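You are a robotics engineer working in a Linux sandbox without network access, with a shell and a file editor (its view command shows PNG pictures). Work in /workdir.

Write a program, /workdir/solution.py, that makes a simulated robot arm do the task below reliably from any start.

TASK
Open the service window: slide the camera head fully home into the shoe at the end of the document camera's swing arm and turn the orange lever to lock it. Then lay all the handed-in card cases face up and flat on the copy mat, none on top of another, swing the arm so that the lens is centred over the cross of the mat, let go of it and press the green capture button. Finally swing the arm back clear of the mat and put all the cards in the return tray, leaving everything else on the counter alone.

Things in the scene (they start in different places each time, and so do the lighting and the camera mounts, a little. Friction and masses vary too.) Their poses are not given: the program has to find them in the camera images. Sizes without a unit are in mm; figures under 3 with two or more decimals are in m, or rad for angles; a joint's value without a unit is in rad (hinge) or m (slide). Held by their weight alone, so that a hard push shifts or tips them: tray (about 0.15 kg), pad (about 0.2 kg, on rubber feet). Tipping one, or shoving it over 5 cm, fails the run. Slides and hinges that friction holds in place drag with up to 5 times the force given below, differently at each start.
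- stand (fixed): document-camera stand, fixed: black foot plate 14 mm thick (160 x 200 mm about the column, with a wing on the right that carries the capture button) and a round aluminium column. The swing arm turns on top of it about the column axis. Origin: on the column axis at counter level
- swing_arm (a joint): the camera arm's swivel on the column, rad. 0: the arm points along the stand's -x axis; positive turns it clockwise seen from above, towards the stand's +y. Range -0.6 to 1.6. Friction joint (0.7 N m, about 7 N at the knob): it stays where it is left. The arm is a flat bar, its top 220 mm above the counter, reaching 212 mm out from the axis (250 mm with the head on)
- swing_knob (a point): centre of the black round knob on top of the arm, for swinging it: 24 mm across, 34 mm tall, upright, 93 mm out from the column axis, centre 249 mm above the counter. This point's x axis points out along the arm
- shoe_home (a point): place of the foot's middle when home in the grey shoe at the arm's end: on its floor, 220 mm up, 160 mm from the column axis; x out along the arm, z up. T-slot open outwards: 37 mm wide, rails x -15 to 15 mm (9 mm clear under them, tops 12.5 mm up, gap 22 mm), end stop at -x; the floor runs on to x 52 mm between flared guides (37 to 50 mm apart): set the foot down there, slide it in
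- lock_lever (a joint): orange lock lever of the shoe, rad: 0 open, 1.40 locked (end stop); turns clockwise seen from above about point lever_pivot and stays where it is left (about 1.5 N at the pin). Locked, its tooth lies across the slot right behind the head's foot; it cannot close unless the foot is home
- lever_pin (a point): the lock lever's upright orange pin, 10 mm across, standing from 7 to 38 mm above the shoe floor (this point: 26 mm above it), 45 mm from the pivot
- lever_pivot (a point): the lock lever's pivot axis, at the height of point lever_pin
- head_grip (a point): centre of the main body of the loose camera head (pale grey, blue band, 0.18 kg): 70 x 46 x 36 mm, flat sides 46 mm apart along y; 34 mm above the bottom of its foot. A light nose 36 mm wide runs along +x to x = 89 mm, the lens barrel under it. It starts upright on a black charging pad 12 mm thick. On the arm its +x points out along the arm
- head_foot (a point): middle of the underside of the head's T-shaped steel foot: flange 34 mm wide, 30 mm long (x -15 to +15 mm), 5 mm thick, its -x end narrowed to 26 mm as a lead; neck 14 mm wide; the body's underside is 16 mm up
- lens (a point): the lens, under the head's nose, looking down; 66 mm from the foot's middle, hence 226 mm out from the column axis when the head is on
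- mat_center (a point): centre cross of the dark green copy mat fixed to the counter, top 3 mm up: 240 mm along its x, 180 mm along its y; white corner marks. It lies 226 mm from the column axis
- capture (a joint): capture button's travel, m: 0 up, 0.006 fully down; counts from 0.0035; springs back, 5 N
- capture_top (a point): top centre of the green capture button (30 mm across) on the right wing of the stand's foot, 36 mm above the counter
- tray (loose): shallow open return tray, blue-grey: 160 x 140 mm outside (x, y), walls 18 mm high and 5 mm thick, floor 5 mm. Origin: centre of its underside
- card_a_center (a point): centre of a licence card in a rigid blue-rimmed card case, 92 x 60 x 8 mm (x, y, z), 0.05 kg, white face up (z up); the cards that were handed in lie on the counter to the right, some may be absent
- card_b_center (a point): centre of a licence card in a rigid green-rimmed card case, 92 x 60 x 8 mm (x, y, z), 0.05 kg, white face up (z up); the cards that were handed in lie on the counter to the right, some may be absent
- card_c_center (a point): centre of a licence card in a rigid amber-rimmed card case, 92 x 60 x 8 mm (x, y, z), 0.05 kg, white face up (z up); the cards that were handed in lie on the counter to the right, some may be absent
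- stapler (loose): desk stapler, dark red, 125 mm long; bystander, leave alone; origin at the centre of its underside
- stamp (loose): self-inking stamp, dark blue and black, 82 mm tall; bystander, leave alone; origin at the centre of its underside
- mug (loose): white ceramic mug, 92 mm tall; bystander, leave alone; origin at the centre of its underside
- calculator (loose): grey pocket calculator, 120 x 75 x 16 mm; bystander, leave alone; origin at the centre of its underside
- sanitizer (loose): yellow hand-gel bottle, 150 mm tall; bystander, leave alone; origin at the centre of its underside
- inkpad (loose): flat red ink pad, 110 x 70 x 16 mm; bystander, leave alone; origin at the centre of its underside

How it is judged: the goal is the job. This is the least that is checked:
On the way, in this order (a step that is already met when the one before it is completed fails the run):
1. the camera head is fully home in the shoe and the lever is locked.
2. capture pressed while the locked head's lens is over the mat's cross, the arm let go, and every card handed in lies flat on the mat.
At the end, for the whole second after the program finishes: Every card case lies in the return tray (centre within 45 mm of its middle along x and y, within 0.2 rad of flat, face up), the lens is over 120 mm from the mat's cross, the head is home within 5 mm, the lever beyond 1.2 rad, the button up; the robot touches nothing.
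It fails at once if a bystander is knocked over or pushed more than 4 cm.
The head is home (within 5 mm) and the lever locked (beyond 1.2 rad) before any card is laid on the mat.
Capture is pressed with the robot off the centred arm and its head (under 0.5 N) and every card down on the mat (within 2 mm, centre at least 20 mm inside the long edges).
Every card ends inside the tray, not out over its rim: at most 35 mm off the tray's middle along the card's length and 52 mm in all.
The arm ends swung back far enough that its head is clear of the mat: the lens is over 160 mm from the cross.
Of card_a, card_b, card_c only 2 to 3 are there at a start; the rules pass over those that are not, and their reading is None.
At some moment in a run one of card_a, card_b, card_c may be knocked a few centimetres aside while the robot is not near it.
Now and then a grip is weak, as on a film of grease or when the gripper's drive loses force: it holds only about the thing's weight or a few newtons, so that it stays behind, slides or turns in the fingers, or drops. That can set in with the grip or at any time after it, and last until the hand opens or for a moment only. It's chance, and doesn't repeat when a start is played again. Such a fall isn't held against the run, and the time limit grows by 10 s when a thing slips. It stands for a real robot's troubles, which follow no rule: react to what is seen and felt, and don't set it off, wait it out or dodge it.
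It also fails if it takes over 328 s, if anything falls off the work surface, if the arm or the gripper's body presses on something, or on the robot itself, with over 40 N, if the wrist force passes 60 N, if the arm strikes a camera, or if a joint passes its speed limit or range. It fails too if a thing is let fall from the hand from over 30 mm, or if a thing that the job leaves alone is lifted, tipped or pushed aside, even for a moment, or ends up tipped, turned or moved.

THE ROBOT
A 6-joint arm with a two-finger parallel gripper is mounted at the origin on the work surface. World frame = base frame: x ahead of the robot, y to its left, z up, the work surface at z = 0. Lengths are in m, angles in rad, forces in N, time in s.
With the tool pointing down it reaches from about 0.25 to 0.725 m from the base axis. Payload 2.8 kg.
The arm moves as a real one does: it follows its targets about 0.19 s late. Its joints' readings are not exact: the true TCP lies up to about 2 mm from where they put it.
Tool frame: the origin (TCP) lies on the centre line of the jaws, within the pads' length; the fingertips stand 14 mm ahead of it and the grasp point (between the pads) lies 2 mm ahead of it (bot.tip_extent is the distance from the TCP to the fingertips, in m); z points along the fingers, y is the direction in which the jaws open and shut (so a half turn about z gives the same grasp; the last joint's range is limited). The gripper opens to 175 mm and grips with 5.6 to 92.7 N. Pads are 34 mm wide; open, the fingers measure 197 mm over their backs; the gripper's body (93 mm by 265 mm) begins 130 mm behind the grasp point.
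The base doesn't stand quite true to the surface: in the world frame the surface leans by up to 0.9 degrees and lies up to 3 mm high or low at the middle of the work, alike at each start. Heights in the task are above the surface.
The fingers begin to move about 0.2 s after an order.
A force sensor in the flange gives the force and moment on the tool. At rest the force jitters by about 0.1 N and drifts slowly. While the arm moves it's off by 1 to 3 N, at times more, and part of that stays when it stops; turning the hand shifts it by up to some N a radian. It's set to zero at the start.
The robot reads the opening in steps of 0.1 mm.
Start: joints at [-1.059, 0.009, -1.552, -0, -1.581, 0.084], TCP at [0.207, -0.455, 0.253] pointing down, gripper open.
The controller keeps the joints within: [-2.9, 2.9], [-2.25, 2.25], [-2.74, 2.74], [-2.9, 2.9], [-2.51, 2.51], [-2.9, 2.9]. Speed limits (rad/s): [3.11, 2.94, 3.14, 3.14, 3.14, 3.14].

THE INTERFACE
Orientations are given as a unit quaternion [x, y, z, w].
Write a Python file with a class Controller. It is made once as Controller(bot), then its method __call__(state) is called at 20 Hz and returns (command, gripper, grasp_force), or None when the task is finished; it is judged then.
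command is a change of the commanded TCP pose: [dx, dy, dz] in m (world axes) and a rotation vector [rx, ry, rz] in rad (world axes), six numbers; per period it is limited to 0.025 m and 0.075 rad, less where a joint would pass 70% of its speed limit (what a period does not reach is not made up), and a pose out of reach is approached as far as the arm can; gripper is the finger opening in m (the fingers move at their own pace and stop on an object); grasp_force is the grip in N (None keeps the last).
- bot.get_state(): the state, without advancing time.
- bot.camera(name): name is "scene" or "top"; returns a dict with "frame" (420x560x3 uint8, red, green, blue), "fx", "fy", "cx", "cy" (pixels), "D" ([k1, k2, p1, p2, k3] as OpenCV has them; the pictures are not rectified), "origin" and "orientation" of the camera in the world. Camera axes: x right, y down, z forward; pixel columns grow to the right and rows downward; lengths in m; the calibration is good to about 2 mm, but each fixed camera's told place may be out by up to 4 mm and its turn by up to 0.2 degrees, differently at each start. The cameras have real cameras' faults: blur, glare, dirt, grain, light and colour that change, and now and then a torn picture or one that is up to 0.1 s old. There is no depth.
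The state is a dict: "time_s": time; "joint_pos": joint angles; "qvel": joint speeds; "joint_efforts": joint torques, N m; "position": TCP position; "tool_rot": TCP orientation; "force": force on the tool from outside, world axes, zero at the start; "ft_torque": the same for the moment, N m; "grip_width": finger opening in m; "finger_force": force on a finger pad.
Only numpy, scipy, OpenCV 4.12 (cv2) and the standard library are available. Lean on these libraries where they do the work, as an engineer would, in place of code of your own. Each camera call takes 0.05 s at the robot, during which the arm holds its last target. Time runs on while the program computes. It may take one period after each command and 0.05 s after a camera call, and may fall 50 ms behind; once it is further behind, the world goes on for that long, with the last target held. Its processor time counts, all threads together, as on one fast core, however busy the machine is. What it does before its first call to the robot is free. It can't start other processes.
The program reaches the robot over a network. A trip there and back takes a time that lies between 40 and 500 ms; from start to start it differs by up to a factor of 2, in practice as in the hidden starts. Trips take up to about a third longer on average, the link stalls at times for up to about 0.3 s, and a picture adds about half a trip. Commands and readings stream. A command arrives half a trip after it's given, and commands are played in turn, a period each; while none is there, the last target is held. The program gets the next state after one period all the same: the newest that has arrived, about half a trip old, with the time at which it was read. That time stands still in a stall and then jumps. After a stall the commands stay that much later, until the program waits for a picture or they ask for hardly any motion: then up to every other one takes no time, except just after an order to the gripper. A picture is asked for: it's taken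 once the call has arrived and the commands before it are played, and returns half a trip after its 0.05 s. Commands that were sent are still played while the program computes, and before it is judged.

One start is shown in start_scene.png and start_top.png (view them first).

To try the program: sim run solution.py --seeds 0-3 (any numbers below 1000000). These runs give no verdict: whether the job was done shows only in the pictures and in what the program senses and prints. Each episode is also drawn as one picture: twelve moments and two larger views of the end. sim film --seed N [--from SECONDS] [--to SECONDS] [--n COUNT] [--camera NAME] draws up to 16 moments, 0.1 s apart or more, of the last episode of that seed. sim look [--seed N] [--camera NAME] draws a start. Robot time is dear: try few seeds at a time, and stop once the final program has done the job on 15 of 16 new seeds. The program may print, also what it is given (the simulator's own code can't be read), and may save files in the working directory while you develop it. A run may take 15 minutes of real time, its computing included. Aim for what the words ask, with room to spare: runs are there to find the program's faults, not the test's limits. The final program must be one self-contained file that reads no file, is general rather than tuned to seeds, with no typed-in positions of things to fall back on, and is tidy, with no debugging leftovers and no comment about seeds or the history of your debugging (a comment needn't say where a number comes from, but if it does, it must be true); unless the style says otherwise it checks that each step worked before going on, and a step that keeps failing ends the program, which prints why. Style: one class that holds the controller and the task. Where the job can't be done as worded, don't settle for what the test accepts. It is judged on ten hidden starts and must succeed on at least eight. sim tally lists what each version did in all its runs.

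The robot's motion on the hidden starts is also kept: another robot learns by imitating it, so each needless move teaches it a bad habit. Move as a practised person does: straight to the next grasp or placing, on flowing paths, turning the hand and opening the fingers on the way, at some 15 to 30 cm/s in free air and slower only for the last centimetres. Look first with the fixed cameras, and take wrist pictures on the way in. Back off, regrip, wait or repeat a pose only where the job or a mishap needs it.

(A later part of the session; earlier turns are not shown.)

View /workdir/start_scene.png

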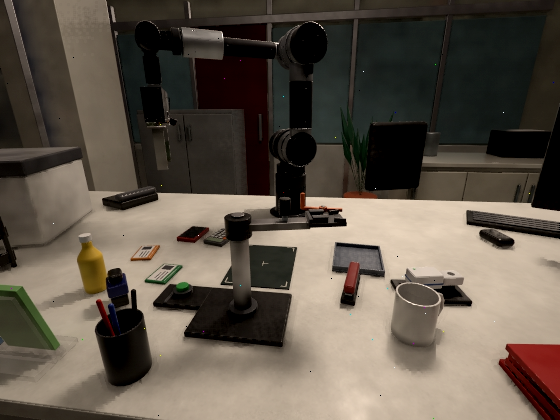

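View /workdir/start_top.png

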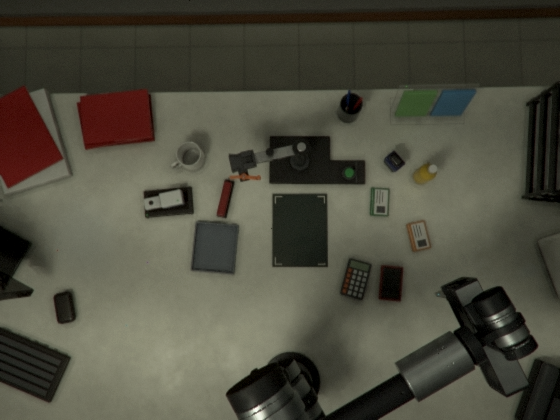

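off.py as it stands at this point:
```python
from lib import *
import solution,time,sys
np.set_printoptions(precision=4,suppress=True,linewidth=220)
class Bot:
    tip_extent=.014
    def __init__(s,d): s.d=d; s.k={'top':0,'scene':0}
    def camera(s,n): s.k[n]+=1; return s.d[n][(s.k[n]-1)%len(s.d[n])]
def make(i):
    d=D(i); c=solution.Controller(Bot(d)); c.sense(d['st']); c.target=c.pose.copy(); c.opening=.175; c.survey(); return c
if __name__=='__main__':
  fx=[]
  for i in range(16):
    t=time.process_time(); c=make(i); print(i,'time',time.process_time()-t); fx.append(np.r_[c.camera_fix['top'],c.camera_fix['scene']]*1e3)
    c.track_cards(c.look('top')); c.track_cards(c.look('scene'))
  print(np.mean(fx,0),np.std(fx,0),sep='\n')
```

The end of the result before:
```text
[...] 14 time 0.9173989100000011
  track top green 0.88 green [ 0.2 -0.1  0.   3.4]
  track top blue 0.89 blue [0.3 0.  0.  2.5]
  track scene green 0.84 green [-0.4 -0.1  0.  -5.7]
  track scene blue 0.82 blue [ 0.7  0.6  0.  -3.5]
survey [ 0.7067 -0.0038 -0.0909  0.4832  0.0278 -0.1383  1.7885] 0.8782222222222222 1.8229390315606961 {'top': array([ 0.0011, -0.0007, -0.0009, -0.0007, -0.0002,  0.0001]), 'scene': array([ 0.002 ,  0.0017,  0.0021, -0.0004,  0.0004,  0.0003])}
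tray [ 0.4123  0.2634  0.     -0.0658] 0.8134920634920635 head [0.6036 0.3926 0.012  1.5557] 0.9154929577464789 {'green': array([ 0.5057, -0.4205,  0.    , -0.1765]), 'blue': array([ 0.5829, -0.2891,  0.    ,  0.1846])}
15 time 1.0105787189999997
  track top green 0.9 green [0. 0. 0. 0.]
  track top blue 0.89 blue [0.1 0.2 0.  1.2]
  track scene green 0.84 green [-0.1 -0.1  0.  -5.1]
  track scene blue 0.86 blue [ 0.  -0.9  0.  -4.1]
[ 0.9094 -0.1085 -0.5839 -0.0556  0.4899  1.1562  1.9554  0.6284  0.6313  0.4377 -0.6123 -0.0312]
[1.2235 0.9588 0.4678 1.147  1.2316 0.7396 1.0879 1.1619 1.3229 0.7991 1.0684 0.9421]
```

```bash
cd /workdir; cat > t1.py <<'E'
from off import *
import builtins
solution.print=lambda *a:None
for i in range(16):
    c=make(i)
    for nm in ('top','scene'):
      v=c.look(nm); row=[]
      for sc,p in c.search(v, v.white, solution.CARD_LOOK, .008, np.arange(-3.1, 3.1, 0.17), 0.004)[:8]:
        r=c.align_card(v,p-[0,0,.008,0])
        if r is None: continue
        t,cells=c.paint(solution.CARD_LOOK,.0025); t=t.ravel(); cells=cells.reshape(-1,3)+[0,0,.008]
        col=np.array([c.sample(v,v.image[...,k],c.place(r[1],cells)) for k in range(3)])
        tint=np.log(col[:,cells[:,1]>.019].mean(1)/col[:,t>.85].mean(1)); tint-=tint.mean()
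        row.append('%.2f>%.2f'%(sc,r[0])+(' %s %s'%(r[2],np.round(tint,2)) if r[0]>.6 else ''))
      print(i,nm,' | '.join(row))
E
OMP_NUM_THREADS=1 python3 t1.py
```

```text
0 top 0.96>0.92 green [-0.04  0.06 -0.02] | 0.86>0.90 amber [ 0.11 -0.   -0.11] | 0.68>0.66 None [ 0.03 -0.01 -0.01] | 0.65>0.51 | 0.65>0.44 | 0.63>0.31 | 0.63>0.46 | 0.63>0.39
0 scene 0.90>0.90 green [-0.08  0.12 -0.04] | 0.84>0.89 amber [ 0.18  0.03 -0.2 ] | 0.68>0.62 None [ 0.02  0.01 -0.03] | 0.67>0.54 | 0.66>0.61 green [-0.04  0.12 -0.08] | 0.65>0.58 | 0.65>0.53 | 0.64>0.60
1 top 0.93>0.92 blue [-0.06 -0.03  0.09] | 0.93>0.90 amber [ 0.12 -0.   -0.12] | 0.91>0.91 green [-0.06  0.07 -0.02] | 0.67>0.64 None [ 0.03 -0.02 -0.01] | 0.67>0.62 amber [ 0.11 -0.01 -0.1 ] | 0.66>0.38 | 0.65>0.42 | 0.65>0.34
1 scene 0.89>0.87 blue [-0.12 -0.02  0.14] | 0.85>0.89 amber [ 0.17  0.01 -0.18] | 0.83>0.82 green [-0.06  0.08 -0.02] | 0.67>0.60 None [ 0.01  0.01 -0.02] | 0.66>0.62 None [-0.  0.  0.] | 0.66>0.51 | 0.64>0.61 green [-0.04  0.13 -0.1 ] | 0.64>0.52
2 top 0.90>0.91 green [-0.04  0.07 -0.03] | 0.89>0.88 amber [ 0.13  0.   -0.13] | 0.86>0.90 blue [-0.07 -0.03  0.1 ] | 0.65>0.42 | 0.65>0.63 amber [ 0.07  0.01 -0.08] | 0.64>0.51 | 0.63>0.27
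2 scene 0.85>0.86 green [-0.08  0.11 -0.04] | 0.82>0.82 amber [ 0.16  0.01 -0.17] | 0.80>0.84 blue [-0.11 -0.03  0.14] | 0.68>0.50 | 0.65>0.55 | 0.65>0.32 | 0.63>0.54 | 0.62>0.20
3 top 0.92>0.91 amber [ 0.14  0.   -0.14] | 0.89>0.92 blue [-0.07 -0.03  0.1 ] | 0.87>0.91 green [-0.04  0.06 -0.02] | 0.66>0.63 None [ 0.02 -0.   -0.01] | 0.66>0.50 | 0.65>0.36 | 0.65>0.40 | 0.64>0.59
3 scene 0.89>0.89 green [-0.07  0.1  -0.03] | 0.88>0.88 blue [-0.14 -0.03  0.17] | 0.84>0.86 amber [ 0.17  0.02 -0.18] | 0.69>0.27 | 0.66>0.28 | 0.66>0.55 | 0.65>0.62 amber [ 0.13 -0.04 -0.09] | 0.64>0.29
4 top 0.93>0.91 amber [ 0.13  0.   -0.14] | 0.90>0.92 None [ 0.01  0.05 -0.06] | 0.85>0.89 blue [-0.02 -0.05  0.07] | 0.66>0.49 | 0.65>0.36 | 0.64>0.39 | 0.64>0.35
4 scene 0.89>0.89 amber [ 0.15  0.   -0.15] | 0.79>0.82 green [-0.02  0.05 -0.04] | 0.77>0.79 blue [-0.06 -0.03  0.09] | 0.68>0.64 None [ 0.02 -0.01 -0.01] | 0.67>0.52 | 0.65>0.40 | 0.64>0.38
5 top 0.94>0.92 blue [-0.06 -0.03  0.09] | 0.88>0.90 green [-0.03  0.05 -0.01] | 0.68>0.66 None [ 0.02 -0.02 -0.  ] | 0.65>0.42 | 0.64>0.61 None [-0.01  0.    0.01] | 0.64>0.47 | 0.63>0.36 | 0.63>0.45
5 scene 0.89>0.89 blue [-0.15 -0.02  0.17] | 0.83>0.85 green [-0.09  0.13 -0.04] | 0.69>0.63 amber [ 0.04  0.01 -0.04] | 0.65>0.55 | 0.64>0.60 green [-0.04  0.13 -0.09] | 0.64>0.64 None [ 0. -0. -0.] | 0.63>0.50
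6 top 0.93>0.92 green [-0.04  0.07 -0.03] | 0.89>0.90 amber [ 0.13 -0.   -0.13] | 0.88>0.89 blue [-0.07 -0.03  0.1 ] | 0.66>0.64 None [ 0.01 -0.   -0.01] | 0.65>0.62 None [ 0.02 -0.   -0.02] | 0.64>0.39 | 0.64>0.62 amber [ 0.11 -0.04 -0.06]
6 scene 0.83>0.82 blue [-0.1  -0.03  0.13] | 0.82>0.83 amber [ 0.17  0.   -0.17] | 0.80>0.81 green [-0.03  0.06 -0.03] | 0.68>0.53 | 0.65>0.65 blue [-0.06 -0.06  0.12] | 0.65>0.51
7 top 0.88>0.91 green [-0.03  0.07 -0.04] | 0.84>0.90 blue [-0.06 -0.03  0.09] | 0.67>0.51 | 0.66>0.64 amber [ 0.26  0.02 -0.28] | 0.65>0.50 | 0.65>0.60 | 0.64>0.36
7 scene 0.87>0.87 green [-0.11  0.15 -0.04] | 0.85>0.86 blue [-0.15 -0.03  0.19] | 0.67>0.64 None [ 0.02 -0.01 -0.01] | 0.67>0.50 | 0.66>0.55 | 0.66>0.21 | 0.66>0.38 | 0.65>0.50
8 top 0.87>0.90 green [-0.01  0.07 -0.05] | 0.82>0.86 blue [-0.06 -0.04  0.09] | 0.65>0.61 amber [ 0.1   0.03 -0.12] | 0.65>0.52 | 0.65>0.62 amber [ 0.17 -0.03 -0.14] | 0.63>0.42 | 0.63>0.43
8 scene 0.78>0.77 blue [-0.06 -0.02  0.08] | 0.72>0.70 None [-0.01  0.04 -0.03] | 0.67>0.63 None [ 0.01 -0.01 -0.01] | 0.66>0.57 | 0.65>0.44 | 0.65>0.51 | 0.65>0.42 | 0.64>0.39
9 top 0.94>0.91 amber [ 0.11  0.   -0.12] | 0.89>0.92 green [-0.03  0.06 -0.02] | 0.68>0.65 None [ 0.03 -0.   -0.02] | 0.64>0.60 None [ 0.02 -0.01 -0.01] | 0.64>0.46 | 0.64>0.47 | 0.63>0.43 | 0.63>0.49
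9 scene 0.87>0.86 amber [ 0.17  0.01 -0.18] | 0.86>0.89 green [-0.07  0.11 -0.05] | 0.69>0.63 amber [ 0.06 -0.   -0.06] | 0.67>0.63 green [-0.04  0.13 -0.09] | 0.66>0.53 | 0.65>0.24 | 0.65>0.41 | 0.65>0.64 amber [ 0.2   0.11 -0.31]
10 top 0.91>0.92 green [-0.04  0.06 -0.03] | 0.90>0.91 amber [ 0.12 -0.   -0.12] | 0.89>0.91 blue [-0.08 -0.04  0.12] | 0.67>0.34 | 0.66>0.39 | 0.64>0.49 | 0.64>0.42
10 scene 0.89>0.90 amber [ 0.18  0.01 -0.19] | 0.86>0.87 blue [-0.11 -0.02  0.14] | 0.83>0.86 green [-0.07  0.09 -0.02] | 0.68>0.56 | 0.68>0.49 | 0.67>0.64 green [-0.04  0.13 -0.09] | 0.67>0.61 None [ 0.03  0.   -0.03]
11 top 0.90>0.87 green [-0.03  0.05 -0.02] | 0.67>0.62 None [ 0.   -0.01  0.01] | 0.66>0.63 None [-0.02 -0.    0.02] | 0.66>0.59 | 0.64>0.42 | 0.64>0.45 | 0.64>0.35
11 scene 0.84>0.84 green [-0.03  0.06 -0.03] | 0.64>0.41 | 0.64>0.66 blue [-0.08 -0.03  0.1 ] | 0.64>0.44 | 0.64>0.55 | 0.63>0.41 | 0.63>0.30
12 top 0.89>0.91 green [-0.03  0.06 -0.03] | 0.88>0.90 blue [-0.06 -0.03  0.09] | 0.85>0.89 amber [ 0.13 -0.   -0.13] | 0.67>0.68 amber [ 0.47 -0.03 -0.45] | 0.65>0.62 amber [ 0.11 -0.04 -0.07] | 0.64>0.58 | 0.63>0.45
12 scene 0.84>0.81 green [-0.04  0.07 -0.03] | 0.82>0.79 blue [-0.07 -0.02  0.09] | 0.77>0.76 amber [ 0.08  0.02 -0.1 ] | 0.67>0.59 | 0.65>0.57 | 0.65>0.62 amber [ 0.1   0.05 -0.15] | 0.65>0.55 | 0.64>0.57
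13 top 0.93>0.90 green [-0.04  0.07 -0.03] | 0.89>0.89 amber [ 0.13 -0.   -0.12] | 0.68>0.64 None [ 0.02 -0.   -0.02] | 0.65>0.36 | 0.63>0.58 | 0.63>0.34 | 0.62>0.42
13 scene 0.89>0.87 green [-0.09  0.12 -0.03] | 0.85>0.84 amber [ 0.19  0.02 -0.21] | 0.67>0.38 | 0.67>0.62 None [ 0.02 -0.   -0.02] | 0.66>0.55 | 0.66>0.28 | 0.66>0.25
14 top 0.85>0.88 green [-0.04  0.06 -0.02] | 0.84>0.89 blue [-0.07 -0.03  0.09] | 0.66>0.62 None [ 0.02 -0.   -0.01] | 0.66>0.60 None [ 0.02 -0.01 -0.01] | 0.65>0.63 None [ 0.04 -0.01 -0.03] | 0.64>0.47 | 0.64>0.24
14 scene 0.80>0.84 green [-0.05  0.11 -0.06] | 0.78>0.82 blue [-0.08 -0.04  0.11] | 0.67>0.50 | 0.65>0.54 | 0.64>0.31 | 0.64>0.61 blue [ 0.01 -0.08  0.07] | 0.63>0.63 amber [ 0.13  0.01 -0.14] | 0.61>0.58
15 top 0.89>0.90 green [-0.02  0.05 -0.03] | 0.84>0.89 blue [-0.04 -0.02  0.07] | 0.66>0.38 | 0.65>0.46 | 0.64>0.44 | 0.64>0.73 None [-0.  0.  0.] | 0.64>0.62 amber [ 0.18 -0.03 -0.15]
15 scene 0.84>0.84 green [-0.1   0.12 -0.03] | 0.79>0.86 blue [-0.17 -0.02  0.2 ] | 0.67>0.39 | 0.66>0.66 amber [ 0.21  0.16 -0.37] | 0.64>0.40 | 0.64>0.58 | 0.63>0.25 | 0.63>0.52
```

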